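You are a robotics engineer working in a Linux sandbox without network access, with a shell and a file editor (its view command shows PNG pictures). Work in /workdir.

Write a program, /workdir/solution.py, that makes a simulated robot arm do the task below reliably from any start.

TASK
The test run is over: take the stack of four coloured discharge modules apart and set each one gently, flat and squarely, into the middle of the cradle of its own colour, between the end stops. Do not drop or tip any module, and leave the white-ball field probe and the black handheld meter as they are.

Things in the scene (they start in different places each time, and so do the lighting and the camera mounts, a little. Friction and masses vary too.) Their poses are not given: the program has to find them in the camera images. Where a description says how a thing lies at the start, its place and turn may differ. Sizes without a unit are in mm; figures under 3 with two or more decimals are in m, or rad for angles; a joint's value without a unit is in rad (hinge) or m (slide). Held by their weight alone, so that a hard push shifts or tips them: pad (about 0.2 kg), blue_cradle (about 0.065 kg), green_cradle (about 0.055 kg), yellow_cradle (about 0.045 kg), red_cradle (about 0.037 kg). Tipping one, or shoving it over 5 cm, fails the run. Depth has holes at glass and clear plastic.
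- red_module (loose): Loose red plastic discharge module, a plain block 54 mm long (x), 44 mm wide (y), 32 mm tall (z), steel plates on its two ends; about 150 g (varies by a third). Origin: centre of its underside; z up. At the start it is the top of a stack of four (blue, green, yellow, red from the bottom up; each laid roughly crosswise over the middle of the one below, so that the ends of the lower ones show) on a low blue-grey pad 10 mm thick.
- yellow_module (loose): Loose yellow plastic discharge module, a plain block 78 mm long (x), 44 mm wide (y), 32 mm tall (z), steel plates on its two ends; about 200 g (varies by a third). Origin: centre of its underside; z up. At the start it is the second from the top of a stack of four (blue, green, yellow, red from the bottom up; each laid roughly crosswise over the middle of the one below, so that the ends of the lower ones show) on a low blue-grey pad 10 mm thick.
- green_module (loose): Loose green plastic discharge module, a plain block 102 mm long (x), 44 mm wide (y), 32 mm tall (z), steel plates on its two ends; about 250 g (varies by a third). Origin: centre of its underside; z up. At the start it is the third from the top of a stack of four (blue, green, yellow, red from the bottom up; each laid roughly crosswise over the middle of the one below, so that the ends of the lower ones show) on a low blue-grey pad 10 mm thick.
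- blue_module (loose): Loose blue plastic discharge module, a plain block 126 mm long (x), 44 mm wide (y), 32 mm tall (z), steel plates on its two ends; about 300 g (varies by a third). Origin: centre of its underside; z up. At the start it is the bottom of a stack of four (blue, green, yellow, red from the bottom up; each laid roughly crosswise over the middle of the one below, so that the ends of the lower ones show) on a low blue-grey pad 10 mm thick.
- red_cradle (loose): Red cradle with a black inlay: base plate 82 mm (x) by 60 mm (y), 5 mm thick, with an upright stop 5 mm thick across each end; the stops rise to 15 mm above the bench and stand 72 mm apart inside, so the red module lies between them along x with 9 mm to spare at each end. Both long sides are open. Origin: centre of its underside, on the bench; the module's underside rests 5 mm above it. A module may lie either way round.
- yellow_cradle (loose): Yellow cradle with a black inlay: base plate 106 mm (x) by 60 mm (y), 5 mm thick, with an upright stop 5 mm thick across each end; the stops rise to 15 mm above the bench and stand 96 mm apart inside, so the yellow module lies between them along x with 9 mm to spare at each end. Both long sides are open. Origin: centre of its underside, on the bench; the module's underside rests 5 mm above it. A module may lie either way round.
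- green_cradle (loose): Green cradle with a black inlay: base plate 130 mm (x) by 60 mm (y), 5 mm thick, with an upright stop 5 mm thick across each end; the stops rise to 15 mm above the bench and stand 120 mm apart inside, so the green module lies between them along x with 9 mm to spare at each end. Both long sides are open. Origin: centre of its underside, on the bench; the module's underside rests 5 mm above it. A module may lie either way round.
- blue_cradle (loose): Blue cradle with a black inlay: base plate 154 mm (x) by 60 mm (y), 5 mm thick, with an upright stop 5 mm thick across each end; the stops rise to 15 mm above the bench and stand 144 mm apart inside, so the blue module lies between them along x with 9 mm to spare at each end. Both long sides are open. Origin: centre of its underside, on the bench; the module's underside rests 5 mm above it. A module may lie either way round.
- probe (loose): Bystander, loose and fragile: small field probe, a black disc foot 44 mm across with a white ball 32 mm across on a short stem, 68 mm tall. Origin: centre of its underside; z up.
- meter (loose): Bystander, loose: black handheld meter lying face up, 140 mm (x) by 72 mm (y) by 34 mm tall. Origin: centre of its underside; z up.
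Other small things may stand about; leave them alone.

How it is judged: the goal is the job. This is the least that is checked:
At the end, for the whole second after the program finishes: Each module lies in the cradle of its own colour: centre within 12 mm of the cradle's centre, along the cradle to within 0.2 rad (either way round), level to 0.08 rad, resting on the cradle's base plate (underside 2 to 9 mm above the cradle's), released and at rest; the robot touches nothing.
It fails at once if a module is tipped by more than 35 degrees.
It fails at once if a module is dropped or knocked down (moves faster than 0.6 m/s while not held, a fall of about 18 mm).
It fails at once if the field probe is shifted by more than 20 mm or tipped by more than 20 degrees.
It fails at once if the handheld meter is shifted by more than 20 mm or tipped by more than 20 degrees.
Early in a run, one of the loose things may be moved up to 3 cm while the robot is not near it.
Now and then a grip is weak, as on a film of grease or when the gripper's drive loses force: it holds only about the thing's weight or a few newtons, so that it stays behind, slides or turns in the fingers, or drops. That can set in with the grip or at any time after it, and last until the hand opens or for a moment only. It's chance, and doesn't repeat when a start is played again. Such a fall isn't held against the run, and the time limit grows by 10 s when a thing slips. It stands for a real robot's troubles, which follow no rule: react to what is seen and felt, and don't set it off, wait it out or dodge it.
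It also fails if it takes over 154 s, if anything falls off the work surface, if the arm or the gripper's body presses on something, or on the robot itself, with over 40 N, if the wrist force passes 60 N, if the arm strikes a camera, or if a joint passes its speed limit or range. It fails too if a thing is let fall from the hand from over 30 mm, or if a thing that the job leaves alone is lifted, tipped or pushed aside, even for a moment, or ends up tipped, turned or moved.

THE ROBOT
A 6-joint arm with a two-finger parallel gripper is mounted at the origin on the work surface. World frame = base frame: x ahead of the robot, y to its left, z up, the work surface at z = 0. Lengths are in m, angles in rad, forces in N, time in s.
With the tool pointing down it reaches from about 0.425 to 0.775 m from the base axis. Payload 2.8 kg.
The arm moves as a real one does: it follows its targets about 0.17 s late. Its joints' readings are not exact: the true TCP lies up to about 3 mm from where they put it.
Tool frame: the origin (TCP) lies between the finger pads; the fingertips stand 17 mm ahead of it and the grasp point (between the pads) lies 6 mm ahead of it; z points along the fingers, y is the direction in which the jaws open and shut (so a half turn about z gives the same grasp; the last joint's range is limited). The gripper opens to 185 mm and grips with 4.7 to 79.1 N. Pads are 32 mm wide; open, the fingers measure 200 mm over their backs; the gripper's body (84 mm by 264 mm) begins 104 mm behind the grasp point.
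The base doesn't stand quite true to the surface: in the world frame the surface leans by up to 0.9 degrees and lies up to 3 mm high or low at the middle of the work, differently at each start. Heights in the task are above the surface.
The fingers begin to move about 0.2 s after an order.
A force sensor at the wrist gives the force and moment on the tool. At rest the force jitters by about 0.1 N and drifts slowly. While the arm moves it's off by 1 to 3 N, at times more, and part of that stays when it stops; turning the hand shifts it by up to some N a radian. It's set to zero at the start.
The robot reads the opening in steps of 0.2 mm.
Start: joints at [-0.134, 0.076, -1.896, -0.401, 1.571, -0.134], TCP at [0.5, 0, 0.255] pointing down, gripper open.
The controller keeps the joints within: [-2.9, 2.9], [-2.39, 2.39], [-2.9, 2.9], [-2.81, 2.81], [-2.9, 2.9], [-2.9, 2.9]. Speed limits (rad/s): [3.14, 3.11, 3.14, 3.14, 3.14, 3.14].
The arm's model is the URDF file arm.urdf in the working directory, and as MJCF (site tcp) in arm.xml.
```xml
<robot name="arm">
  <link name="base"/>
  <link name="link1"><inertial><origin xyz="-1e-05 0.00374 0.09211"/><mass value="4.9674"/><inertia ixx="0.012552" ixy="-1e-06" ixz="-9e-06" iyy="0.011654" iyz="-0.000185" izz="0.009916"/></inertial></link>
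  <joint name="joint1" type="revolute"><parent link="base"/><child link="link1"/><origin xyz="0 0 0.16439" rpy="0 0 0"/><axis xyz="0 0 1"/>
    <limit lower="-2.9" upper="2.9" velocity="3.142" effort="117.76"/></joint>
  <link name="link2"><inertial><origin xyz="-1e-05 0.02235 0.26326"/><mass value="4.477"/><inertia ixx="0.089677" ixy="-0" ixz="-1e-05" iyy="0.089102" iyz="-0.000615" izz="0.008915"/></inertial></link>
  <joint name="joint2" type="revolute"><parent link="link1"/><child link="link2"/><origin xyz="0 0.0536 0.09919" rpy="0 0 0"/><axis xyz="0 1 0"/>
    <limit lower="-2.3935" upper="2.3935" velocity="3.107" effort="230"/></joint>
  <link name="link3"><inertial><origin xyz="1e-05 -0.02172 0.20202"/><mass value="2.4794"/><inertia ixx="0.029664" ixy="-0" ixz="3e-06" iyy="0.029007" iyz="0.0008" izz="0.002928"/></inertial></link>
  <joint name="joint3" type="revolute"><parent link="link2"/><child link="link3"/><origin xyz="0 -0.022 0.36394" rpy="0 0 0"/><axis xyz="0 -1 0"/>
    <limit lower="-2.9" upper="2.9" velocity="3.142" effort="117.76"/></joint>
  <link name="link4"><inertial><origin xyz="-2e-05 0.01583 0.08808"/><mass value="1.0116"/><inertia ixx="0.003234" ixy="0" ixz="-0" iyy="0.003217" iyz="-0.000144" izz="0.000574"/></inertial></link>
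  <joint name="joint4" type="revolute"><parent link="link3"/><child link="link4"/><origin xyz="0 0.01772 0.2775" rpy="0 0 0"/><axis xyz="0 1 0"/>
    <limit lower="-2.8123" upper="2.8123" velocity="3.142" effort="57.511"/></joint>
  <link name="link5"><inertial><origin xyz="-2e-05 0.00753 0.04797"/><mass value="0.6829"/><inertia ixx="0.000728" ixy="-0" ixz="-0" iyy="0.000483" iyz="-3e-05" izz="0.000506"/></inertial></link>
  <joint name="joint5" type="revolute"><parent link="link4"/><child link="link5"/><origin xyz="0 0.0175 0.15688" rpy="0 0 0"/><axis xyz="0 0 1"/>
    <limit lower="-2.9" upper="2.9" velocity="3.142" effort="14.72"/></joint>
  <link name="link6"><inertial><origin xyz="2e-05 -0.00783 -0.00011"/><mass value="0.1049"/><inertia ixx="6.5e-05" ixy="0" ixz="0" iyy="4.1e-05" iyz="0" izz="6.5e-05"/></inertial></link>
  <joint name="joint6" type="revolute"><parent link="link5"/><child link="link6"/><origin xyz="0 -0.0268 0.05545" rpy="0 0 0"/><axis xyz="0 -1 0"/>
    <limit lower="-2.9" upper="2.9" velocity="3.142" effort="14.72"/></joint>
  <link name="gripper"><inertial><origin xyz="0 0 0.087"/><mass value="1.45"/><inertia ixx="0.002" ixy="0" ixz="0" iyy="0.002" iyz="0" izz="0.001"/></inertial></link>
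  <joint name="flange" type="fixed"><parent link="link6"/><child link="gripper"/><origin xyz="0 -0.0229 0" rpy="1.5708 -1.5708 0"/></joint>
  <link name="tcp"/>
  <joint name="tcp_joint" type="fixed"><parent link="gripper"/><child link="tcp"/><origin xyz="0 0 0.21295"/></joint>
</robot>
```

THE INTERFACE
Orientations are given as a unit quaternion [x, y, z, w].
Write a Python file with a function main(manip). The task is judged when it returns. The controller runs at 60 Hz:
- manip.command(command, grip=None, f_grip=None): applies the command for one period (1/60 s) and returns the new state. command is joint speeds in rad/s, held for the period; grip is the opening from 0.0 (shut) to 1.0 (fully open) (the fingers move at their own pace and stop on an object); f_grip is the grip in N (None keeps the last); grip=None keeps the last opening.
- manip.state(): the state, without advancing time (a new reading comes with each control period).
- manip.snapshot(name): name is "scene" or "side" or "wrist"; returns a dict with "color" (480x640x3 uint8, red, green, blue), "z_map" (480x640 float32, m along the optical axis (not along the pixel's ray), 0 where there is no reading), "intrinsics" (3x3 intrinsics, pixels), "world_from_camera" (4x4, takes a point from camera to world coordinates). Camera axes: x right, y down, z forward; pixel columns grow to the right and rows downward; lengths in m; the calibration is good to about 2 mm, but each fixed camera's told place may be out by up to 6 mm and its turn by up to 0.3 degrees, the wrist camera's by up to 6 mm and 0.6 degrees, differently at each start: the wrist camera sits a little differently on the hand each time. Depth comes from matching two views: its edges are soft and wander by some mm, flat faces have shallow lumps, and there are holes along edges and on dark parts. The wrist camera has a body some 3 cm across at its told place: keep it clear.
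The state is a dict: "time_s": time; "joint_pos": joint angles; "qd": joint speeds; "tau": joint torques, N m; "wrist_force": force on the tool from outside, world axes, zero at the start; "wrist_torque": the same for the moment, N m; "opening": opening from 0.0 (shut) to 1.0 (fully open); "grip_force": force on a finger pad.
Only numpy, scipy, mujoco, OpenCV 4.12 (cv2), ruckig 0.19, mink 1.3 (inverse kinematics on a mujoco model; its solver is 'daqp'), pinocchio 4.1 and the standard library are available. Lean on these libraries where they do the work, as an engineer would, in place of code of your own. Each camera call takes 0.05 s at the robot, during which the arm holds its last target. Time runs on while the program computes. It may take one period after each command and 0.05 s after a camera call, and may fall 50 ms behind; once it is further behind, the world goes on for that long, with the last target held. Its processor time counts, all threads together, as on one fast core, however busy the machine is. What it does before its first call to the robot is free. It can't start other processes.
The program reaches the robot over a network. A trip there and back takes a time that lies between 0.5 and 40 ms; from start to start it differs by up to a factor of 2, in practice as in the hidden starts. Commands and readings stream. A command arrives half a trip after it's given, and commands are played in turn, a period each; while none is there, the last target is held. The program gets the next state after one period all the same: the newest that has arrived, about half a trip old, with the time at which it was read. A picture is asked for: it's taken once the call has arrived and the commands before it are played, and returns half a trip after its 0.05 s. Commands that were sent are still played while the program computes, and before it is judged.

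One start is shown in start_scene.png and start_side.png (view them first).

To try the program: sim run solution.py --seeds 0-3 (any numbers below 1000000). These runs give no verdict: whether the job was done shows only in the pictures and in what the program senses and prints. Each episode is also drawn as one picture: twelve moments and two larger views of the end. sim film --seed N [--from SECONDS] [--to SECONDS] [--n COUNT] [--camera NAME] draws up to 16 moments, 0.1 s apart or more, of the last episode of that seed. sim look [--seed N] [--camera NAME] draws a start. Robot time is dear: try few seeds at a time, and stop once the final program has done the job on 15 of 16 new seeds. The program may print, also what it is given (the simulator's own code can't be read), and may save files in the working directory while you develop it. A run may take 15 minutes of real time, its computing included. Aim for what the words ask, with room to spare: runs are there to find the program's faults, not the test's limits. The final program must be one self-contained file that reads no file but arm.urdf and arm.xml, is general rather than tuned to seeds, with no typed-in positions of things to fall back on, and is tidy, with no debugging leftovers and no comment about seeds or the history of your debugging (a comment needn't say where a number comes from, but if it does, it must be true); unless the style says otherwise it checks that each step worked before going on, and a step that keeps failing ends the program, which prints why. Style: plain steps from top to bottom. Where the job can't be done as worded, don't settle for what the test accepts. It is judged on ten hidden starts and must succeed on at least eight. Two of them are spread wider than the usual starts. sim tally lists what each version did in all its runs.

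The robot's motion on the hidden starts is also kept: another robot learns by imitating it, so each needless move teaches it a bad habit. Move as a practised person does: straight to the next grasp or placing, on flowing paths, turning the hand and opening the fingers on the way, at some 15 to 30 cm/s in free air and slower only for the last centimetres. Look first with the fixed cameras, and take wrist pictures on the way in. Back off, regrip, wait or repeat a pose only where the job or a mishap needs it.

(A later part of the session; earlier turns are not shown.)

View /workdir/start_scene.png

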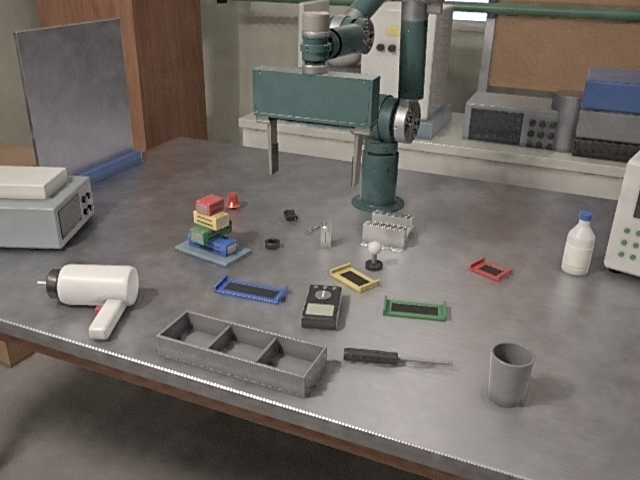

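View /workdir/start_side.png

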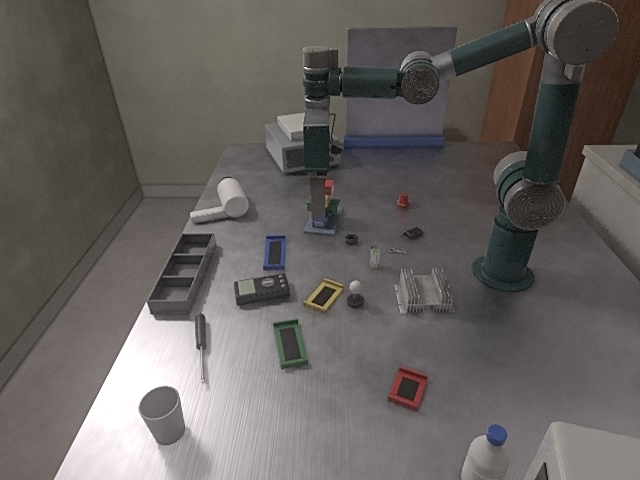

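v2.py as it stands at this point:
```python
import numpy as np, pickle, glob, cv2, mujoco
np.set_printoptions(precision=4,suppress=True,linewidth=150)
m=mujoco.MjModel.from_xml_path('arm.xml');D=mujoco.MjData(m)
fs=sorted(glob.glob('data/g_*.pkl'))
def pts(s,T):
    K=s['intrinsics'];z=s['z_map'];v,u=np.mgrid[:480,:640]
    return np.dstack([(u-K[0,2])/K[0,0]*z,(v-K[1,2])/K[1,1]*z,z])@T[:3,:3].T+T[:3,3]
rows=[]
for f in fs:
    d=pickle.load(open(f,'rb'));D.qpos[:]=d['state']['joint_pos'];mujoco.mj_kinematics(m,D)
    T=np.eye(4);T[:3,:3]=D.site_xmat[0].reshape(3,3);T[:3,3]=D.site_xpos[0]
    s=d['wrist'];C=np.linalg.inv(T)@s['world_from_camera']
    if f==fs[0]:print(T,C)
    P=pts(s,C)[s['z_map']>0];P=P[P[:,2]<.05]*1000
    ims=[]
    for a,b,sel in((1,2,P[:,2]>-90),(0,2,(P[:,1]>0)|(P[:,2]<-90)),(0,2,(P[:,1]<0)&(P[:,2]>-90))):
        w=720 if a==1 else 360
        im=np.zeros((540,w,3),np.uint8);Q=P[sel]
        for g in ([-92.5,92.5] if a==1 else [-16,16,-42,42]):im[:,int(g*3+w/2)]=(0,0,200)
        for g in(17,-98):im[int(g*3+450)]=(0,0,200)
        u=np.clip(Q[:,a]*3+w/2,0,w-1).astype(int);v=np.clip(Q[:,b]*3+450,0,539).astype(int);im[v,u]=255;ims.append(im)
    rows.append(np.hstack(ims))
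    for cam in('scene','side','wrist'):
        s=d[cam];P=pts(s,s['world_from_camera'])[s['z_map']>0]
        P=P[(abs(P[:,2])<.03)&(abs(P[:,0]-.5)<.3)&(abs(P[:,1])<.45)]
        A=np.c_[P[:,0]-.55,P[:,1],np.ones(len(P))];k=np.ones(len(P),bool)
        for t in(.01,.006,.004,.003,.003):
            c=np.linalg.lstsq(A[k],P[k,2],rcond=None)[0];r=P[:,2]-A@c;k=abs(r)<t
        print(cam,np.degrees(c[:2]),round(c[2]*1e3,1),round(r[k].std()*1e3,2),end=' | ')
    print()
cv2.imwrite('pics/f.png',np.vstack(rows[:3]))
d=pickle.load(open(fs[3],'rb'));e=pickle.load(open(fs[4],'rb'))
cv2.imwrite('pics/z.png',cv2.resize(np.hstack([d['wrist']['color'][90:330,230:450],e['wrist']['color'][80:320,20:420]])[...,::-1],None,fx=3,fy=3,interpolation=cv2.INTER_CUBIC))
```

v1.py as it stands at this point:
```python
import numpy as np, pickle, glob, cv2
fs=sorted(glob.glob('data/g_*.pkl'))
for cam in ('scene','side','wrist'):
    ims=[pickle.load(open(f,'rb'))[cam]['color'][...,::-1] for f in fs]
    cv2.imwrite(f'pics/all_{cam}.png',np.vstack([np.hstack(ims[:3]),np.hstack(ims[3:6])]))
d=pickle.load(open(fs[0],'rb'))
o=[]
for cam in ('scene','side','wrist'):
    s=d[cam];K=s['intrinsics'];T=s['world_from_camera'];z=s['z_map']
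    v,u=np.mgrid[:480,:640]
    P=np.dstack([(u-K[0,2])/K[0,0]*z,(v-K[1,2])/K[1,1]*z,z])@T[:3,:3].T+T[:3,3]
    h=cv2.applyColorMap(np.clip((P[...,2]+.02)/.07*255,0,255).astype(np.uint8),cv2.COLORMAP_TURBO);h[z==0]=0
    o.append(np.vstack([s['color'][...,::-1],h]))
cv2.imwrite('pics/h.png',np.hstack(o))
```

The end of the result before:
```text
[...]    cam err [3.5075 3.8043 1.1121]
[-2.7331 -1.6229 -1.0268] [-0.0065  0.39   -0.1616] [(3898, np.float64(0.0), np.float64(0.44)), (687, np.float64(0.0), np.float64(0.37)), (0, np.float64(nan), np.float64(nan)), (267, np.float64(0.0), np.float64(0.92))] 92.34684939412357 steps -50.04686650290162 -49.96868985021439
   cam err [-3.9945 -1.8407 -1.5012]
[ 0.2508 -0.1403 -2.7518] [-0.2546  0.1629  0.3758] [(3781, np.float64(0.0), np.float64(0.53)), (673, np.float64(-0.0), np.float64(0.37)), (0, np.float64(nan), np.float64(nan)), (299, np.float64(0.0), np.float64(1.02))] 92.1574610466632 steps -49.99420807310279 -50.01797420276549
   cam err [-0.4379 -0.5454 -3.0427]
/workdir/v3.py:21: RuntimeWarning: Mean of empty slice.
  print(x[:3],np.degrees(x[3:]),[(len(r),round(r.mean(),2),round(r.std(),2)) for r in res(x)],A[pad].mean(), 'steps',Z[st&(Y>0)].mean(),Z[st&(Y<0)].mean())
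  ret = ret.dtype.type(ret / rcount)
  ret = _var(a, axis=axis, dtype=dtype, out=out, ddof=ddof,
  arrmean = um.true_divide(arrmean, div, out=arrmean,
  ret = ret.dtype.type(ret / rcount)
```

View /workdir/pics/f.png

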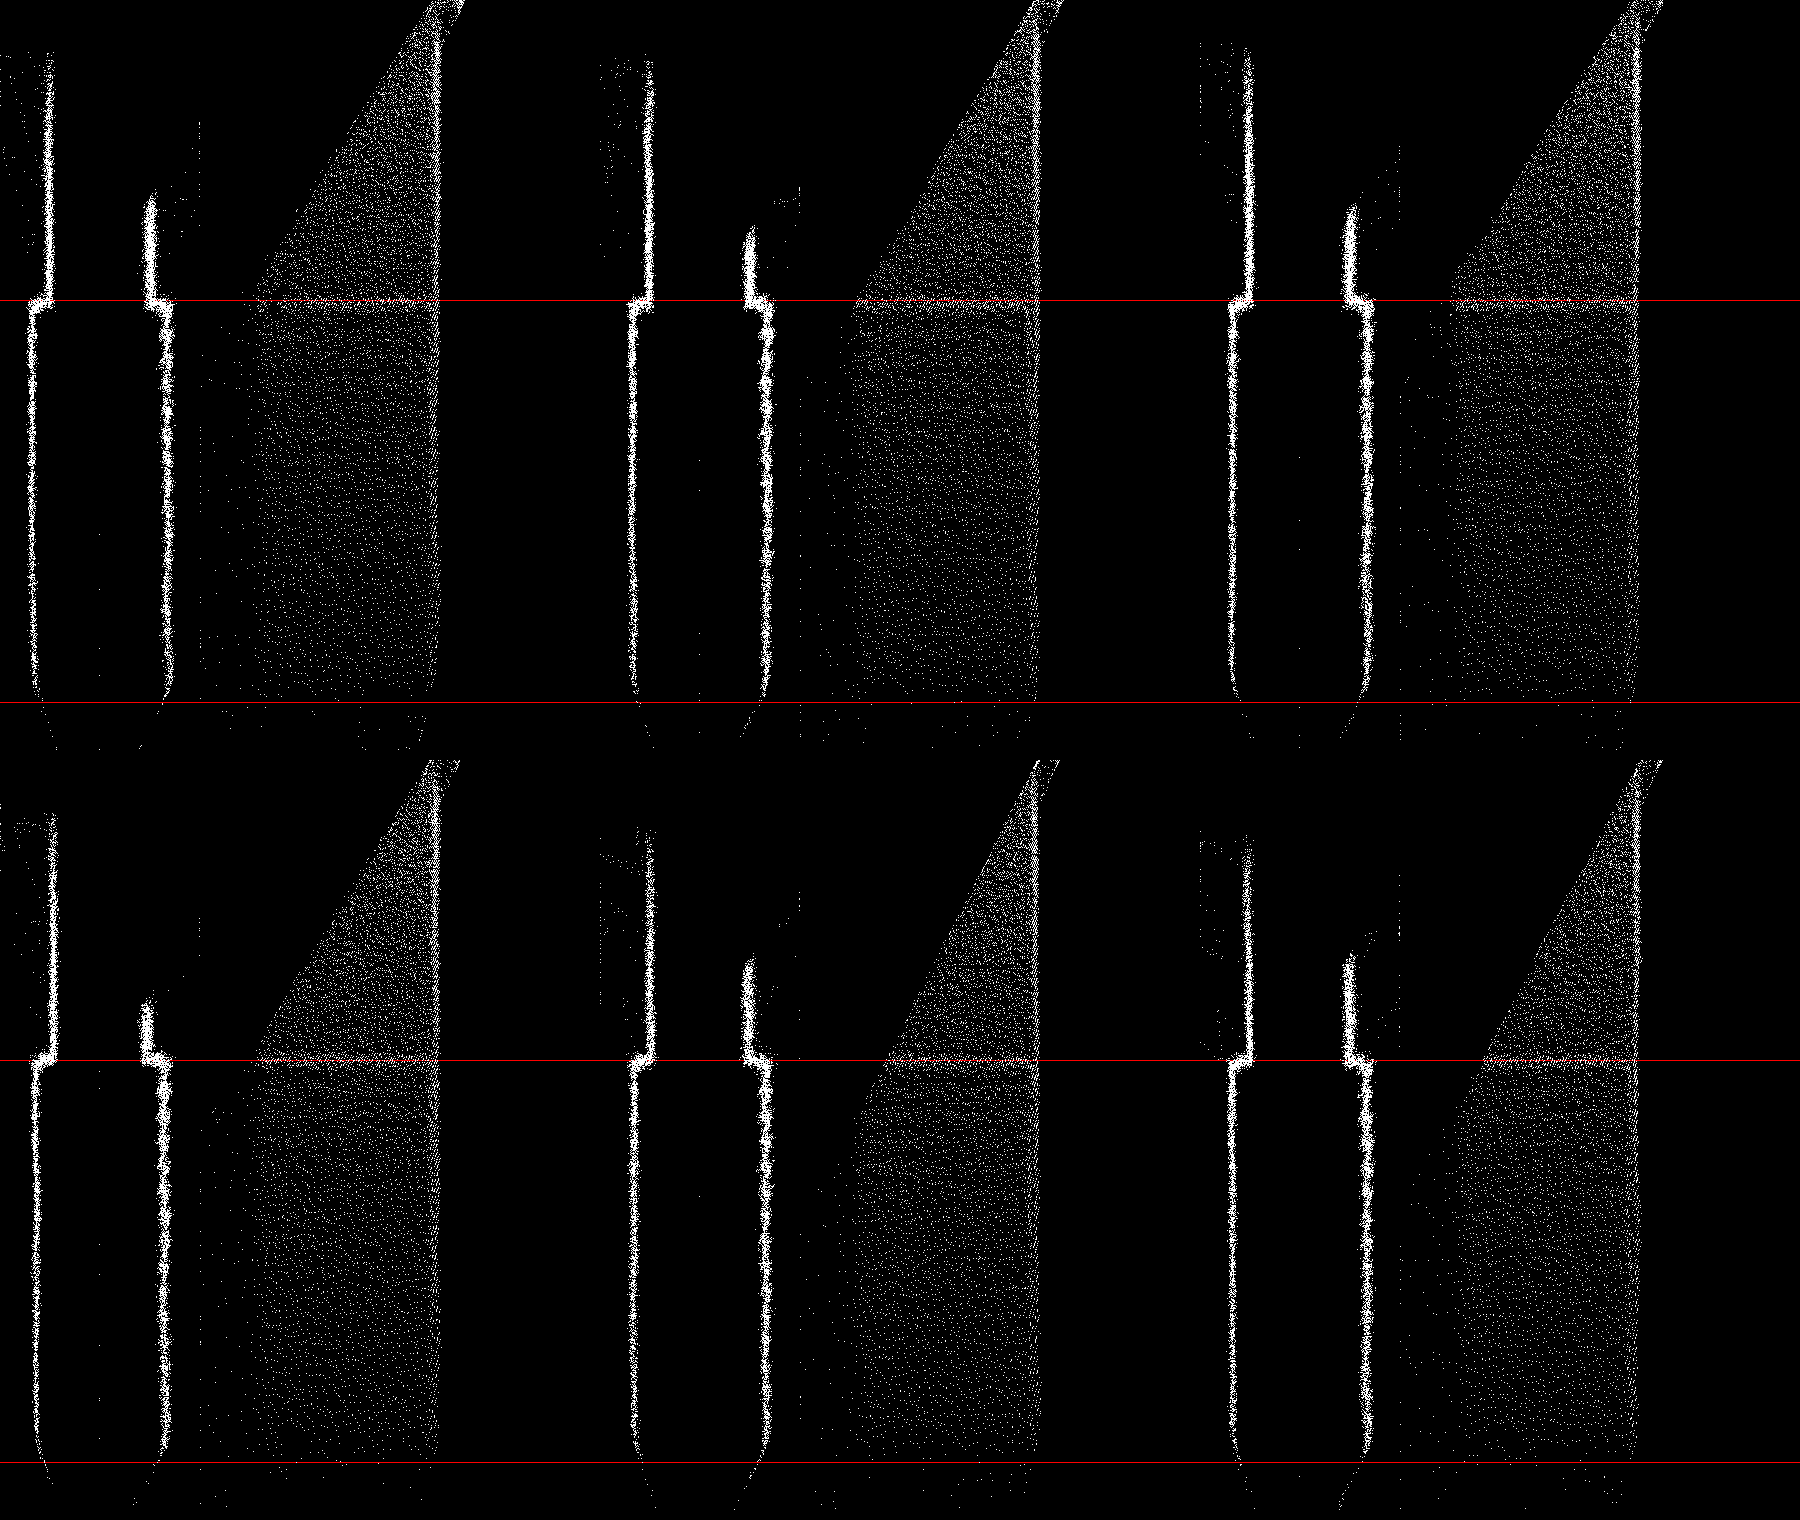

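```bash
cd /workdir; cat > v4.py <<'E'
exec(open('v2.py').read().split('rows=[]')[0])
rows=[];orth=[]
for f in fs:
    d=pickle.load(open(f,'rb'));r=[]
    for cam in('scene','side','wrist'):
        s=d[cam];P=pts(s,s['world_from_camera']);k=(s['z_map']>0)&(abs(P[...,0]-.5)<.27)&(abs(P[...,1])<.45)&(P[...,2]<.15)
        c=cv2.GaussianBlur(s['color'],(3,3),0);h=cv2.cvtColor(c,cv2.COLOR_RGB2HSV)[k].astype(int)
        im=np.full((256,540,3),255,np.uint8)
        for o in range(3):im[255-h[:,1],((h[:,0]+30)%180)*3+o]=c[k][:,::-1]
        im[::51]=0;im[:,::30]=200
        r.append(im)
    rows.append(np.hstack(r))
    s=d['wrist'];P=pts(s,s['world_from_camera']);hsv=cv2.cvtColor(s['color'],cv2.COLOR_RGB2HSV)
    k=((hsv[...,1]>90)&(hsv[...,2]>45)&(P[...,2]<.025)).astype(np.uint8)
    cs,hi=cv2.findContours(k,cv2.RETR_CCOMP,cv2.CHAIN_APPROX_NONE)
    for c,h in zip(cs,hi[0]):
        if h[3]>=0 and cv2.contourArea(c)>600:
            g=cv2.cvtColor(s['color'],cv2.COLOR_RGB2HSV)[...,2]
            mk=cv2.drawContours(np.zeros_like(k),[c],0,1,-1);ring=cv2.dilate(mk,np.ones((9,9)))
            mid=(np.median(g[mk>0])+np.median(g[(ring>0)&(mk==0)]))/2
            Q=P[(ring>0)&(g<mid)&(s['z_map']>0)];Q=Q[:,:2]*1e3
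            o=cs[h[3]][:,0];O=P[o[:,1],o[:,0],:2]*1e3
            print(np.sqrt(12*np.linalg.eigvalsh(np.cov(Q.T))),cv2.minAreaRect(Q.astype('f'))[1],cv2.minAreaRect(O.astype('f'))[1])
cv2.imwrite('pics/f.png',np.vstack(rows))
E
python v4.py
```

View /workdir/pics/f.png

```text
[35.3066 51.2722] (54.94498825073242, 36.617919921875) (92.77725982666016, 61.48931121826172)
[34.3381 74.3788] (35.224273681640625, 73.09651947021484) (63.080657958984375, 106.05282592773438)
[34.274  74.1795] (36.20928955078125, 74.11559295654297) (67.85243225097656, 111.04032135009766)
[34.5265 49.0103] (48.4290885925293, 34.480587005615234) (85.50370025634766, 60.35609817504883)
[34.8277 72.5734] (73.44684600830078, 34.679115295410156) (110.62891387939453, 60.7374153137207)
[34.8011 48.868 ] (50.52000427246094, 35.05601501464844) (75.54283905029297, 64.53077697753906)
[34.4664 71.529 ] (34.33103942871094, 72.71296691894531) (61.017601013183594, 111.06480407714844)
[35.0926 73.6596] (73.33805847167969, 34.71745681762695) (116.02241516113281, 62.7940673828125)
[34.5031 48.751 ] (34.80977249145508, 49.336238861083984) (61.287540435791016, 82.63724517822266)
```

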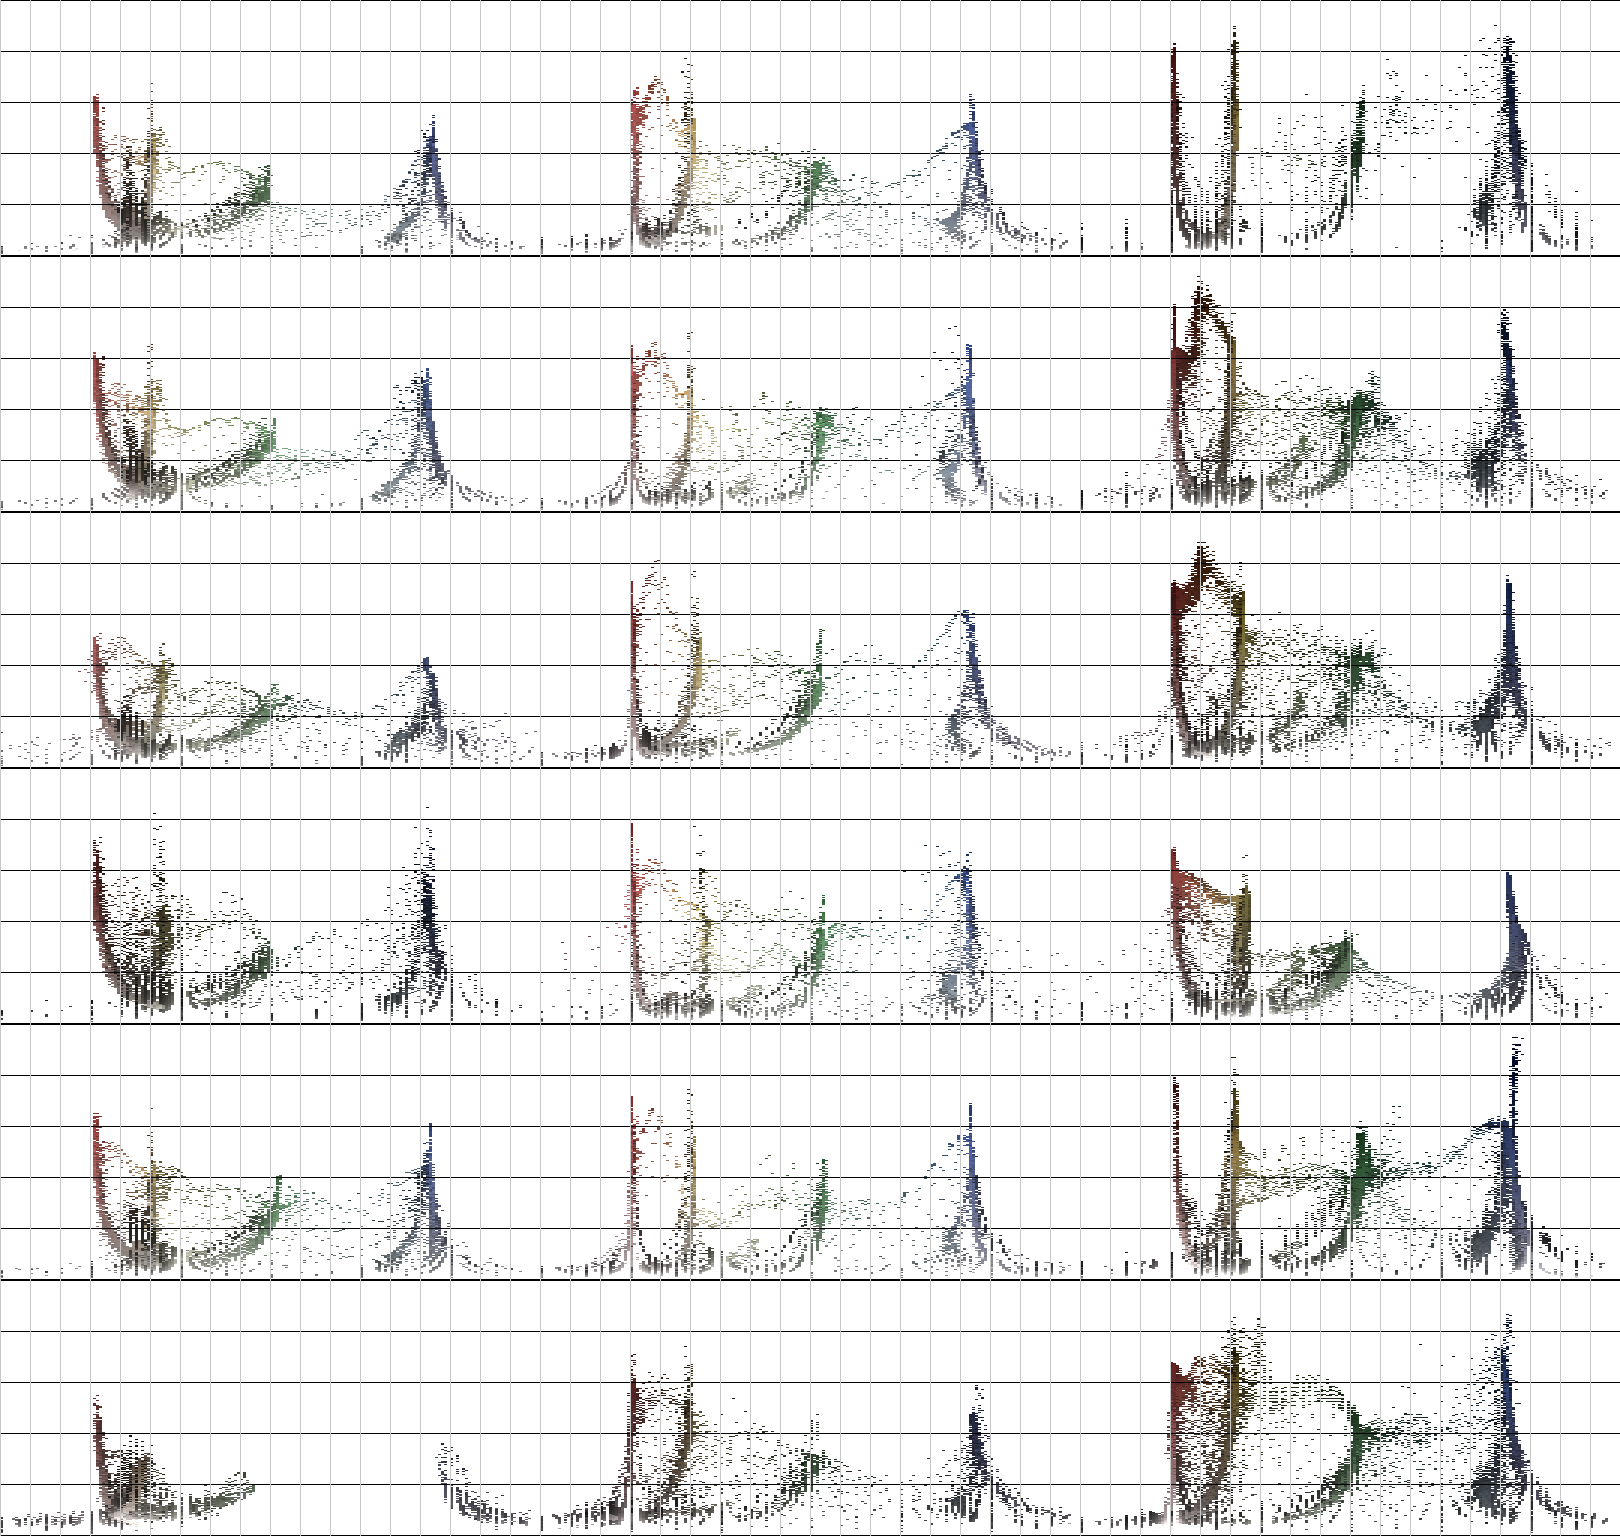

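```bash
cd /workdir; mkdir -p src; cat > src/a_head.py <<'E'
"""Take a stack of four modules apart and set each one into the cradle of its colour.

All poses are 4x4 matrices in the bench frame: the world frame, tilted and lifted so that
the work surface is z = 0. The hand frame sits at the grasp point, with z up along the
fingers and y across the jaws. Lengths are in m.
"""
import os
from collections import deque, namedtuple

import cv2
import mink
import mujoco
import numpy as np
import ruckig
from numpy.linalg import inv, norm
from scipy.spatial.transform import Rotation

cv2.setNumThreads(1)

# The things.
COLOURS = ("red", "yellow", "green", "blue")  # from the top of the stack down
LENGTH = {"red": 0.054, "yellow": 0.078, "green": 0.102, "blue": 0.126}
HUE = {"red": 1, "yellow": 22, "green": 61, "blue": 113}  # OpenCV's scale, 0 to 180
HUE_SPREAD = {"red": 10, "yellow": 10, "green": 20, "blue": 12}
WIDTH, HEIGHT = 0.044, 0.032  # of a module
PAD, PLATE, STOP = 0.010, 0.005, 0.015  # heights of the pad, a cradle's plate and its stops

# The robot.
DT = 1 / 60
STROKE = 0.185
FINGERTIP = 0.011  # below the grasp point
BODY = 0.104  # the gripper's body begins this far above the grasp point
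FINGER_FRONT, PAD_TOP = 0.014, 0.0555  # hand x of the fingers' front, hand z of the pads' top
WORK_CENTRE = np.array([0.55, 0.0, 0.0])


class Failure(Exception):
    """A step could not be done."""


def pose(x=0.0, y=0.0, z=0.0, yaw=0.0, pitch=0.0, roll=0.0):
    T = np.eye(4)
    T[:3, :3] = Rotation.from_euler("ZYX", [yaw, pitch, roll]).as_matrix()
    T[:3, 3] = x, y, z
    return T


def angles(T):
    """Yaw, pitch and roll of a pose."""
    return Rotation.from_matrix(T[:3, :3]).as_euler("ZYX")


def apply(T, points):
    return np.einsum("ij,...j->...i", T[:3, :3], points) + T[:3, 3]


def plane_pose(point, normal):
    """The pose at a point whose z axis is tilted onto the normal."""
    T = pose(*point)
    T[:3, :3] = Rotation.align_vectors([normal], [[0, 0, 1]])[0].as_matrix()
    return T


def fit_plane(points, tolerances):
    """Fit z = a x + b y + c, narrowing onto the inliers; gives the plane's pose at x = y = 0."""
    A = np.c_[points[:, :2], np.ones(len(points))]
    fit = np.array([0, 0, np.median(points[:, 2])])
    for tolerance in tolerances:
        inliers = np.abs(points[:, 2] - A @ fit) < tolerance
        if inliers.sum() > 10:
            fit = np.linalg.lstsq(A[inliers], points[inliers, 2], rcond=None)[0]
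    return plane_pose([0, 0, fit[2]], [-fit[0], -fit[1], 1])


E
cat > src/b_see.py <<'E'
# ---------------------------------------------------------------- seeing

# A thing as the cameras see it, in a frame on its main face: the boxes it is made of
# (x0, x1, half width, z0, z1), the half sizes of its black inlay, and the heights between
# which a pixel may belong to it.
Shape = namedtuple("Shape", "colour boxes inlay low high")
# A found pose, the share of the thing that was in sight, and how well that part agreed.
Match = namedtuple("Match", "pose seen agreement")


def module_shape(colour, length=None, width=WIDTH):
    half = (length or LENGTH[colour]) / 2
    return Shape(colour, [(-half, half, width / 2, -0.014, 0)], None, -0.014, 0.012)


def cradle_shape(colour):
    inner = LENGTH[colour] / 2 + 0.009
    outer = inner + 0.005
    boxes = [(-outer, outer, 0.03, -PLATE, 0), (-outer, -inner, 0.03, 0, STOP - PLATE),
             (inner, outer, 0.03, 0, STOP - PLATE)]
    return Shape(colour, boxes, (inner - 0.012, 0.017), -0.03, 0.019)


class View:
    """One picture, with its camera's pose."""

    def __init__(self, shot, camera, gains=(1, 1, 1)):
        self.K, self.camera, self.depth = shot["intrinsics"], camera, shot["z_map"]
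        self.image = cv2.transform(shot["color"], np.diag(gains).astype(float))
        # The nearest depth round each pixel: this closes small holes and covers soft edges.
        self.nearest = cv2.erode(np.where(self.depth > 0, self.depth, np.float32(np.inf)),
                                 np.ones((5, 5), np.uint8))

    def points(self, step, colour=None):
        """Every step-th pixel that is not on a jump in depth: its point and its colour."""
        keep = ((self.depth > 0) & (self.depth < 1.03 * self.nearest))[::step, ::step]
        image = np.ascontiguousarray(self.image[::step, ::step])
        if colour:
            keep &= colour_strength(image, colour) > 0.15
        v, u = np.nonzero(keep)
        z = self.depth[v * step, u * step]
        rays = np.c_[(u * step - self.K[0, 2]) / self.K[0, 0],
                     (v * step - self.K[1, 2]) / self.K[1, 1], np.ones(len(z))]
        return apply(self.camera, rays * z[:, None]), image[v, u]

    def flatten(self, face, half, cell):
        """Resample onto a grid in a plane: the colours, and the heights (exact and from the
        nearest depth) above the plane of what is seen there."""
        nx, ny = np.ceil(np.asarray(half) / cell).astype(int)
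        T = inv(self.camera) @ face
        H = self.K @ T[:3, [0, 1, 3]] @ [[cell, 0, -nx * cell], [0, cell, -ny * cell], [0, 0, 1]]
        size = (2 * nx + 1, 2 * ny + 1)
        image = cv2.warpPerspective(self.image, H, size,
                                    flags=cv2.WARP_INVERSE_MAP | cv2.INTER_LINEAR)
        plane = H[2, 0] * np.arange(size[0]) + H[2, 1] * np.arange(size[1])[:, None] + H[2, 2]
        heights = []
        for depth in (self.depth, self.nearest):
            z = cv2.warpPerspective(depth, H, size, flags=cv2.WARP_INVERSE_MAP | cv2.INTER_NEAREST)
            heights.append(inv(T)[2, 3] * (1 - np.where((z > 0) & (z < 10), z, np.nan) / plane))
        return image, *heights


def colour_strength(image, colour):
    """Saturation of the pixels of the colour's hue, damped in the dark; 0 for the others."""
    hue, saturation, value = cv2.split(cv2.cvtColor(image, cv2.COLOR_RGB2HSV).astype(np.float32))
    right_hue = np.abs((hue - HUE[colour] + 90) % 180 - 90) <= HUE_SPREAD[colour]
    return right_hue * saturation / 255 * value / (value + 20)


def evidence(view, shape, face, half, cell):
    """For each grid cell: +1 if it looks like the thing, -1 if not, 0 if it is hidden."""
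    image, height, near_height = view.flatten(face, half, cell)
    strength = colour_strength(image, shape.colour)
    visible = near_height < shape.high
    strength[near_height < shape.low] = 0
    strong = strength[visible & (strength > 0.1)]
    limit = np.clip(0.5 * np.median(strong), 0.08, 0.2) if strong.size else 0.1
    return (np.clip(2 * (strength / limit - 1), -1, 1) * visible).astype(np.float32), height


def silhouette(shape, eye, yaw, half, cell):
    """What the turned shape covers on the grid of its face, seen from the point eye."""
    nx, ny = np.ceil(np.asarray(half) / cell).astype(int)
    canvas = np.zeros((3 * (2 * ny + 1), 3 * (2 * nx + 1)), np.uint8)
    turn = np.array([[np.cos(yaw), np.sin(yaw)], [-np.sin(yaw), np.cos(yaw)]])

    def fill(x0, x1, y, z0, z1, value):
        p = np.array([(a, b, c) for a in (x0, x1) for b in (-y, y) for c in (z0, z1)])
        flat = eye[:2] + (p[:, :2] @ turn - eye[:2]) * eye[2] / (eye[2] - p[:, 2:])
        pixels = np.round(16 * (3 * (flat / cell + [nx, ny]) + 1)).astype(np.int32)
        cv2.fillConvexPoly(canvas, cv2.convexHull(pixels), value, shift=4)

    main, *stops = shape.boxes
    fill(*main, 128)  # the side faces are shaded or patterned and count by half
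    fill(*main[:3], 0, 0, 255)
    if shape.inlay:
        fill(-shape.inlay[0], *shape.inlay, 0, 0, 0)
    for stop in stops:
        fill(*stop, 255)
    small = cv2.resize(canvas, (2 * nx + 1, 2 * ny + 1), interpolation=cv2.INTER_AREA)
    return small.astype(np.float32) / 255


def peak(values, i):
    """The index i of a maximum, refined between its neighbours."""
    if not 0 < i < len(values) - 1:
        return i
    a, b, c = values[i - 1:i + 2]
    return i + 0.5 * (a - c) / min(a - 2 * b + c, -1e-9)


def match(view, shape, face, reach, turn, cell):
    """Slide the shape by up to reach and turn it by up to turn, in the plane of its face,
    to where it fits the picture best."""
    eye = (inv(face) @ view.camera)[:3, 3]
    _, x, y = shape.boxes[0][:3]
    sine = np.sin(min(turn, np.pi / 2))
    half = np.minimum([x + y * sine, y + x * sine], np.hypot(x, y)) + 0.016
    field, _ = evidence(view, shape, face, half + reach, cell)
    yaws = np.linspace(-turn, turn, 2 * int(np.ceil(turn * x / (1.5 * cell))) + 1)
    masks = [silhouette(shape, eye, yaw, half, cell) for yaw in yaws]
    scores = np.array([cv2.matchTemplate(field, mask, cv2.TM_CCORR) for mask in masks])
    k, i, j = np.unravel_index(scores.argmax(), scores.shape)
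    found = face @ pose((peak(scores[k, i], j) - scores.shape[2] // 2) * cell,
                        (peak(scores[k, :, j], i) - scores.shape[1] // 2) * cell, 0,
                        np.interp(peak(scores.max(axis=(1, 2)), k), range(len(yaws)), yaws))
    inside = masks[k] > 0.75
    window = field[i:i + inside.shape[0], j:j + inside.shape[1]]
    hits, misses = (window[inside] > 0).sum(), (window[inside] < 0).sum()
    spill = (window[masks[k] == 0] > 0).sum()
    return Match(found, (hits + misses) / inside.sum(), hits / (hits + misses + spill + 1))


def face_points(view, shape, face):
    """Depth points on the main face of the shape, in the face's frame."""
    _, x, y = shape.boxes[0][:3]
    half = [x - (0.010 if shape.inlay else 0.004), y - 0.004]
    field, height = evidence(view, shape, face, half, 0.0015)
    i, j = np.nonzero((field != 0) & (np.abs(height) < 0.012))
    return np.c_[(j - field.shape[1] // 2) * 0.0015, (i - field.shape[0] // 2) * 0.0015,
                 height[i, j]]


def measure(view, shape, face, reach, turn):
    """The pose of a face from a wrist picture: a coarse search, its height (and a module's
    tilt) from depth, a fine search. None if too little of it fits."""
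    face = match(view, shape, face, reach, turn, 0.002).pose
    points = face_points(view, shape, face)
    if len(points) < 60:
        return None
    plane = fit_plane(points, (0.006, 0.003, 0.002))
    face = face @ (pose(z=np.median(points[:, 2])) if shape.inlay else plane)
    found = match(view, shape, face, 0.005, 0.05, 0.001)
    return found if found.agreement > 0.7 and found.seen > 0.2 else None


class Cameras:
    """The three cameras, brought into agreement with the bench and with the hand."""

    def __init__(self, manip, world_from_hand):
        self.manip = manip
        shots = {name: manip.snapshot(name) for name in ("scene", "side", "wrist")}
        planes, self.gains = {}, {}
        for name, shot in shots.items():
            points, colours = View(shot, shot["world_from_camera"]).points(5)
            points -= WORK_CENTRE
            bench = np.all(np.abs(points) < [0.3, 0.45, 0.025], axis=1)
            planes[name] = pose(*WORK_CENTRE) @ fit_plane(points[bench], (0.012, 0.006, 0.003, 0.003))
            grey = np.median(colours[bench], axis=0)
            self.gains[name] = grey.mean() / grey
        normal = planes["scene"][:3, 2] + planes["side"][:3, 2]

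        # The wrist camera is turned to see the bench level, then moved to see the fingers
        # where they are. After that it gives the bench's height.
        wrist = shots["wrist"]
        told = wrist["world_from_camera"]
        camera = told.copy()
        camera[:3, :3] = (Rotation.align_vectors([normal], [planes["wrist"][:3, 2]])[0].as_matrix()
                          @ told[:3, :3])
        mount = inv(world_from_hand) @ camera
        mount[:3, 3] -= self.finger_offset(View(wrist, mount).points(1)[0])
        self.wrist_fix = inv(told) @ world_from_hand @ mount
        centre = (told @ self.wrist_fix @ inv(told) @ planes["wrist"])[:3, 3]
        self.bench = plane_pose(centre, normal) @ pose(*-WORK_CENTRE)
        self.fixed = {name: pose(*WORK_CENTRE) @ inv(planes[name]) @ shots[name]["world_from_camera"]
                      for name in ("scene", "side")}
        self.first_views = [self.view(name, shot) for name, shot in shots.items()]

    @staticmethod
    def finger_offset(points):
        """How far the wide open fingers appear from their true place in the hand frame."""
        points = points[(np.abs(points[:, 2] - 0.03) < 0.05) & (np.abs(points[:, 1]) > 0.08)]
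        offset = np.zeros(3)
        for tolerance in (0.008, 0.004, 0.002):
            x, y, z = (points - offset).T
            depth = np.abs(y) - STROKE / 2
            beside_pad = np.abs(z - 0.025) < 0.02
            pads = beside_pad & (np.abs(x) < 0.008) & (np.abs(depth) < tolerance)
            if min((pads & (y > 0)).sum(), (pads & (y < 0)).sum()) < 50:
                raise Failure("the wrist camera does not see both fingers")
            offset[1] += (np.median(y[pads & (y > 0)]) + np.median(y[pads & (y < 0)])) / 2
            depth = np.abs(points[:, 1] - offset[1]) - STROKE / 2
            fronts = beside_pad & (np.abs(depth - 0.005) < 0.002) & (np.abs(x - FINGER_FRONT) < 0.009)
            ledges = (np.abs(depth - 0.0013) < 0.0006) & (np.abs(x) < 0.008) & (np.abs(z - PAD_TOP) < 0.009)
            if min(fronts.sum(), ledges.sum()) < 20:
                raise Failure("the wrist camera does not see the fingers' edges")
            offset[0] += np.median(x[fronts]) - FINGER_FRONT
            offset[2] += np.median(z[ledges]) - PAD_TOP
        return offset

    def view(self, name, shot):
        camera = (inv(self.bench) @ shot["world_from_camera"] @ self.wrist_fix if name == "wrist"
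                  else self.fixed[name])
        return View(shot, camera, self.gains[name])

    def look(self, name):
        return self.view(name, self.manip.snapshot(name))


def blobs(views, colour, low, high):
    """Centres of the patches of a colour that lie within reach and between two heights."""
    points = np.vstack([view.points(2, colour)[0] for view in views])
    radius = norm(points[:, :2], axis=1)
    points = points[(radius > 0.3) & (radius < 0.87) & (points[:, 2] > low) & (points[:, 2] < high)]
    cells = ((points[:, :2] + 0.9) / 0.01).astype(int)
    grid = np.zeros((181, 181), np.uint8)
    grid[cells[:, 0], cells[:, 1]] = 1
    _, labels = cv2.connectedComponents(cv2.dilate(grid, np.ones((3, 3), np.uint8)))
    label = labels[cells[:, 0], cells[:, 1]]
    counts = np.bincount(label)
    return [np.percentile(points[label == k], [5, 95], axis=0).mean(axis=0)
            for k in np.argsort(-counts)[:4] if counts[k] >= 8]


def search(views, shape, height):
    """The pose of a level face at a known height, anywhere on the bench; None if unseen."""
    best, best_vote = None, 0.3
    for x, y, _ in blobs(views, shape.colour, height - 0.015, height + 0.015):
        matches = [match(view, shape, pose(x, y, height), 0.04, np.pi / 2, 0.003) for view in views]
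        vote = sum(m.seen * m.agreement ** 2 for m in matches)
        if vote > best_vote:
            best, best_vote = max(matches, key=lambda m: m.seen * m.agreement ** 2).pose, vote
    return best


E
cat > t1.py <<'E'
import pickle,glob,time
exec(open('src/a_head.py').read()+open('src/b_see.py').read())
np.set_printoptions(precision=4,suppress=True,linewidth=170)
m=mujoco.MjModel.from_xml_path('arm.xml');D=mujoco.MjData(m)
class M:
    def __init__(s,d):s.d=d
    def snapshot(s,n):return s.d[n]
def desc(T):return '(%.1f %.1f %.1f | %.1f)'%(*T[:3,3]*1e3,np.degrees(angles(T)[0])%180)
for f in sorted(glob.glob('data/g_*.pkl')):
    d=pickle.load(open(f,'rb'));D.qpos[:]=d['state']['joint_pos'];mujoco.mj_kinematics(m,D)
    T=np.eye(4);T[:3,:3]=D.site_xmat[0].reshape(3,3);T[:3,3]=D.site_xpos[0]
    t=time.process_time();c=Cameras(M(d),T@pose(z=.006,roll=np.pi));print(f,'cal',time.process_time()-t,c.wrist_fix[:3,3],c.bench[:3,3])
    V=c.first_views
    for sh,h in [(module_shape('red'),.138)]+[(cradle_shape(k),PLATE) for k in COLOURS]:
        t=time.process_time();p=search(V,sh,h);t=time.process_time()-t
        print(' ',sh.colour,h,len(blobs(V,sh.colour,h-.015,h+.015)),'%.3fs'%t,None if p is None else desc(p),end=' ')
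        if p is None:print();continue
        for v in V:
            r=match(v,sh,pose(*p[:3,3]),.04,np.pi/2,.003);print('[%s %.2f %.2f]'%(desc(r.pose),r.seen,r.agreement),end='')
        t=time.process_time();r=measure(V[2],sh,p,.045,.4);print(r and (desc(r.pose),round(r.agreement,2)),'%.3f'%(time.process_time()-t))
E
python t1.py
```

```text
data/g_1799213896174.pkl cal 0.11399965199999995 [ 0.0002 -0.0036  0.002 ] [ 0.0046  0.0032 -0.0051]
  red 0.138 1 0.025s (321.5 297.1 138.0 | 1.5) [(306.1 291.7 138.0 | 1.3) 1.00 0.91][(321.6 297.3 138.0 | 0.8) 1.00 0.98][(363.5 324.1 138.0 | 126.0) 0.00 0.00]None 0.005
  red 0.005 3 0.123s (505.1 -286.6 5.0 | 69.2) [(513.5 -278.1 5.0 | 67.3) 1.00 0.70][(523.0 -250.1 5.0 | 67.9) 0.52 0.63][(505.2 -286.3 5.0 | 69.6) 1.00 0.93]('(505.3 -286.4 5.2 | 69.5)', np.float64(0.9)) 0.014
  yellow 0.005 3 0.160s (670.9 102.1 5.0 | 97.9) [(673.2 114.3 5.0 | 95.6) 1.00 0.61][(682.1 119.7 5.0 | 98.1) 1.00 0.61][(671.0 102.2 5.0 | 98.0) 1.00 0.88]('(670.8 102.2 5.2 | 97.7)', np.float64(0.89)) 0.017
  green 0.005 1 0.075s (374.2 -309.1 5.0 | 66.3) [(373.8 -308.8 5.0 | 66.2) 1.00 0.69][(383.9 -301.4 5.0 | 68.7) 1.00 0.69][(362.6 -315.3 5.0 | 67.3) 0.52 0.97]('(363.1 -315.1 5.2 | 67.7)', np.float64(0.93)) 0.022
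  blue 0.005 3 0.267s (427.7 -119.2 5.0 | 61.6) [(430.8 -112.1 5.0 | 61.6) 0.94 0.63][(443.6 -106.5 5.0 | 62.3) 1.00 0.69][(427.6 -119.4 5.0 | 61.5) 0.77 0.90]('(427.7 -119.4 5.2 | 61.4)', np.float64(0.9)) 0.027
data/g_1799213896297.pkl cal 0.031079236000000066 [-0.0015  0.0006  0.005 ] [ 0.0005 -0.0017 -0.0108]
  red 0.138 1 0.026s (517.9 174.5 138.0 | 10.8) [(518.6 176.9 138.0 | 11.4) 1.00 0.95][(517.1 181.5 138.0 | 13.5) 1.00 0.95][(517.8 174.6 138.0 | 10.6) 1.00 0.98]('(517.7 175.1 137.9 | 11.6)', np.float64(0.98)) 0.008
  red 0.005 3 0.125s (473.1 2.1 5.0 | 76.8) [(477.7 2.2 5.0 | 72.6) 1.00 0.60][(474.3 5.4 5.0 | 77.2) 0.86 0.74][(473.1 2.1 5.0 | 76.8) 1.00 0.92]('(473.2 1.7 5.3 | 76.4)', np.float64(0.89)) 0.014
  yellow 0.005 4 0.214s (432.5 -357.2 5.0 | 119.3) [(447.9 -357.3 5.0 | 100.2) 1.00 0.35][(438.0 -351.1 5.0 | 116.4) 1.00 0.53][(432.6 -357.4 5.0 | 119.0) 0.85 0.87]('(432.6 -356.8 5.2 | 119.1)', np.float64(0.82)) 0.018
  green 0.005 1 0.075s (615.5 -327.0 5.0 | 90.0) [(618.9 -328.2 5.0 | 86.9) 0.72 0.48][(619.3 -320.3 5.0 | 90.0) 1.00 0.61][(615.5 -327.0 5.0 | 90.0) 0.63 0.94]('(615.5 -326.4 5.2 | 90.6)', np.float64(0.92)) 0.022
  blue 0.005 3 0.267s (398.1 403.6 5.0 | 68.6) [(399.3 400.2 5.0 | 69.0) 1.00 0.61][(398.3 403.8 5.0 | 68.6) 1.00 0.88][(409.6 428.2 5.0 | 69.3) 0.03 0.94]None 0.018
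data/g_1799213896300.pkl cal 0.03310418799999981 [-0.0027 -0.0037  0.0035] [0.0025 0.0002 0.004 ]
  red 0.138 1 0.026s (615.8 -199.8 138.0 | 173.1) [(617.9 -196.1 138.0 | 63.9) 1.00 0.91][(621.4 -195.1 138.0 | 178.2) 1.00 0.86][(615.9 -199.8 138.0 | 172.8) 1.00 0.99]('(615.9 -200.5 138.0 | 173.8)', np.float64(0.99)) 0.008
  red 0.005 3 0.128s (585.5 309.8 5.0 | 85.0) [(582.3 309.0 5.0 | 84.4) 1.00 0.75][(585.4 309.7 5.0 | 84.9) 1.00 0.85][(584.7 306.4 5.0 | 83.8) 0.55 0.92]('(584.3 305.7 5.4 | 85.1)', np.float64(0.89)) 0.014
  yellow 0.005 1 0.059s (494.2 -124.4 5.0 | 69.1) [(495.9 -120.2 5.0 | 65.9) 1.00 0.58][(498.1 -119.4 5.0 | 69.5) 1.00 0.59][(494.1 -124.5 5.0 | 69.2) 1.00 0.86]('(494.3 -124.5 5.2 | 69.2)', np.float64(0.85)) 0.017
  green 0.005 1 0.075s (317.4 379.4 5.0 | 59.0) [(314.2 381.0 5.0 | 57.7) 1.00 0.76][(317.2 379.8 5.0 | 59.0) 1.00 0.89][(351.9 364.4 5.0 | 97.8) 0.00 0.00]None 0.014
  blue 0.005 4 0.358s (336.3 -267.2 5.0 | 104.1) [(324.8 -238.0 5.0 | 109.6) 0.74 0.39][(336.4 -267.3 5.0 | 104.1) 1.00 0.64][(330.7 -271.7 5.0 | 103.9) 0.30 0.94]('(331.5 -271.3 5.3 | 104.1)', np.float64(0.95)) 0.027
data/g_1799213896311.pkl cal 0.028798062999999985 [ 0.0038 -0.0018  0.0008] [ 0.0035 -0.0046  0.0041]
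  red 0.138 1 0.027s (524.1 -37.5 138.0 | 42.5) [(530.4 -41.0 138.0 | 38.2) 1.00 0.93][(527.0 -34.2 138.0 | 139.4) 0.87 0.95][(523.9 -37.8 138.0 | 43.3) 1.00 0.99]('(523.9 -37.8 138.8 | 42.4)', np.float64(1.0)) 0.008
  red 0.005 4 0.167s (531.4 310.4 5.0 | 75.2) [(538.1 311.1 5.0 | 74.7) 1.00 0.74][(531.4 310.4 5.0 | 75.0) 1.00 0.83][(530.4 315.1 5.0 | 74.1) 0.64 0.87]('(530.3 314.3 5.3 | 74.2)', np.float64(0.85)) 0.014
  yellow 0.005 2 0.112s (453.5 -411.5 5.0 | 75.3) [(476.4 -423.2 5.0 | 63.2) 1.00 0.34][(463.5 -406.1 5.0 | 86.0) 0.78 0.56][(462.7 -411.1 5.0 | 90.0) 0.37 0.86]('(461.9 -410.0 5.5 | 87.9)', np.float64(0.81)) 0.018
  green 0.005 1 0.076s (362.2 231.9 5.0 | 92.5) [(367.9 231.4 5.0 | 92.3) 1.00 0.61][(362.2 232.0 5.0 | 92.6) 1.00 0.82][(359.9 238.5 5.0 | 92.5) 0.53 0.87]('(360.2 237.7 5.3 | 92.5)', np.float64(0.89)) 0.022
  blue 0.005 3 0.278s (580.8 -356.2 5.0 | 84.6) [(594.7 -352.3 5.0 | 83.4) 0.82 0.67][(586.6 -358.6 5.0 | 84.6) 0.98 0.64][(580.7 -356.6 5.0 | 83.7) 0.55 0.93]('(580.8 -356.5 5.3 | 83.7)', np.float64(0.92)) 0.027
data/g_1799213899435.pkl cal 0.030095844999999954 [-0.0016  0.005   0.0004] [-0.0048  0.0016 -0.0014]
  red 0.138 1 0.027s (454.0 -359.0 138.0 | 7.8) [(454.3 -359.4 138.0 | 8.6) 1.00 0.87][(453.8 -353.6 138.0 | 172.8) 1.00 0.81][(463.0 -374.0 138.0 | 27.0) 0.00 0.00]None 0.005
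  red 0.005 3 0.132s (438.7 256.3 5.0 | 62.5) [(440.1 253.0 5.0 | 60.8) 1.00 0.69][(438.6 256.2 5.0 | 62.5) 1.00 0.83][(442.5 254.3 5.0 | 62.6) 0.40 0.93]('(443.2 253.6 5.2 | 62.0)', np.float64(0.94)) 0.015
  yellow 0.005 1 0.060s (589.1 -53.7 5.0 | 110.9) [(588.9 -52.3 5.0 | 108.1) 1.00 0.54][(586.4 -45.8 5.0 | 112.5) 1.00 0.58][(589.2 -53.8 5.0 | 110.9) 1.00 0.85]('(589.3 -53.9 5.2 | 110.9)', np.float64(0.82)) 0.018
  green 0.005 1 0.078s (693.3 -129.8 5.0 | 71.6) [(693.9 -126.3 5.0 | 72.8) 1.00 0.75][(691.2 -122.4 5.0 | 74.2) 1.00 0.63][(693.2 -130.1 5.0 | 71.9) 0.84 0.94]('(692.6 -130.2 5.3 | 72.2)', np.float64(0.93)) 0.023
  blue 0.005 3 0.279s (539.3 204.5 5.0 | 60.5) [(533.9 204.3 5.0 | 60.5) 1.00 0.69][(533.0 208.0 5.0 | 61.8) 1.00 0.80][(539.0 204.6 5.0 | 60.5) 1.00 0.90]('(539.3 204.4 5.1 | 60.5)', np.float64(0.92)) 0.028
data/g_1799213899587.pkl cal 0.0287279740000006 [-0.0002  0.0028 -0.0016] [-0.0013  0.0001  0.0074]
  red 0.138 1 0.025s (471.5 247.2 138.0 | 147.8) [(477.1 245.0 138.0 | 145.2) 1.00 0.97][(471.5 247.3 138.0 | 147.3) 1.00 0.97][(473.9 237.9 138.0 | 62.8) 0.50 0.99]('(470.0 237.4 138.0 | 147.0)', np.float64(1.0)) 0.008
  red 0.005 4 0.169s (651.0 -115.5 5.0 | 96.5) [(653.7 -113.1 5.0 | 97.6) 1.00 0.78][(653.1 -112.9 5.0 | 96.6) 1.00 0.74][(650.9 -115.5 5.0 | 96.6) 1.00 0.93]('(650.9 -115.4 5.2 | 96.6)', np.float64(0.92)) 0.014
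  yellow 0.005 1 0.059s (638.5 245.7 5.0 | 81.5) [(640.2 248.9 5.0 | 83.0) 1.00 0.72][(639.3 248.4 5.0 | 82.0) 1.00 0.78][(638.4 245.5 5.0 | 81.4) 1.00 0.90]('(638.4 245.2 5.2 | 81.7)', np.float64(0.87)) 0.018
  green 0.005 1 0.077s (551.8 -3.7 5.0 | 90.0) [(552.7 -1.4 5.0 | 90.0) 1.00 0.62][(553.1 -2.3 5.0 | 90.0) 1.00 0.75][(551.8 -3.7 5.0 | 90.0) 1.00 0.95]('(551.8 -3.8 5.2 | 88.4)', np.float64(0.94)) 0.022
  blue 0.005 3 0.273s (378.7 -339.0 5.0 | 68.7) [(378.8 -338.5 5.0 | 68.5) 1.00 0.78][(379.0 -340.1 5.0 | 69.9) 0.83 0.65][(375.1 -338.6 5.0 | 69.6) 0.41 0.95]('(375.6 -339.0 5.3 | 69.7)', np.float64(0.87)) 0.028
<string>:110: RuntimeWarning: overflow encountered in multiply
```

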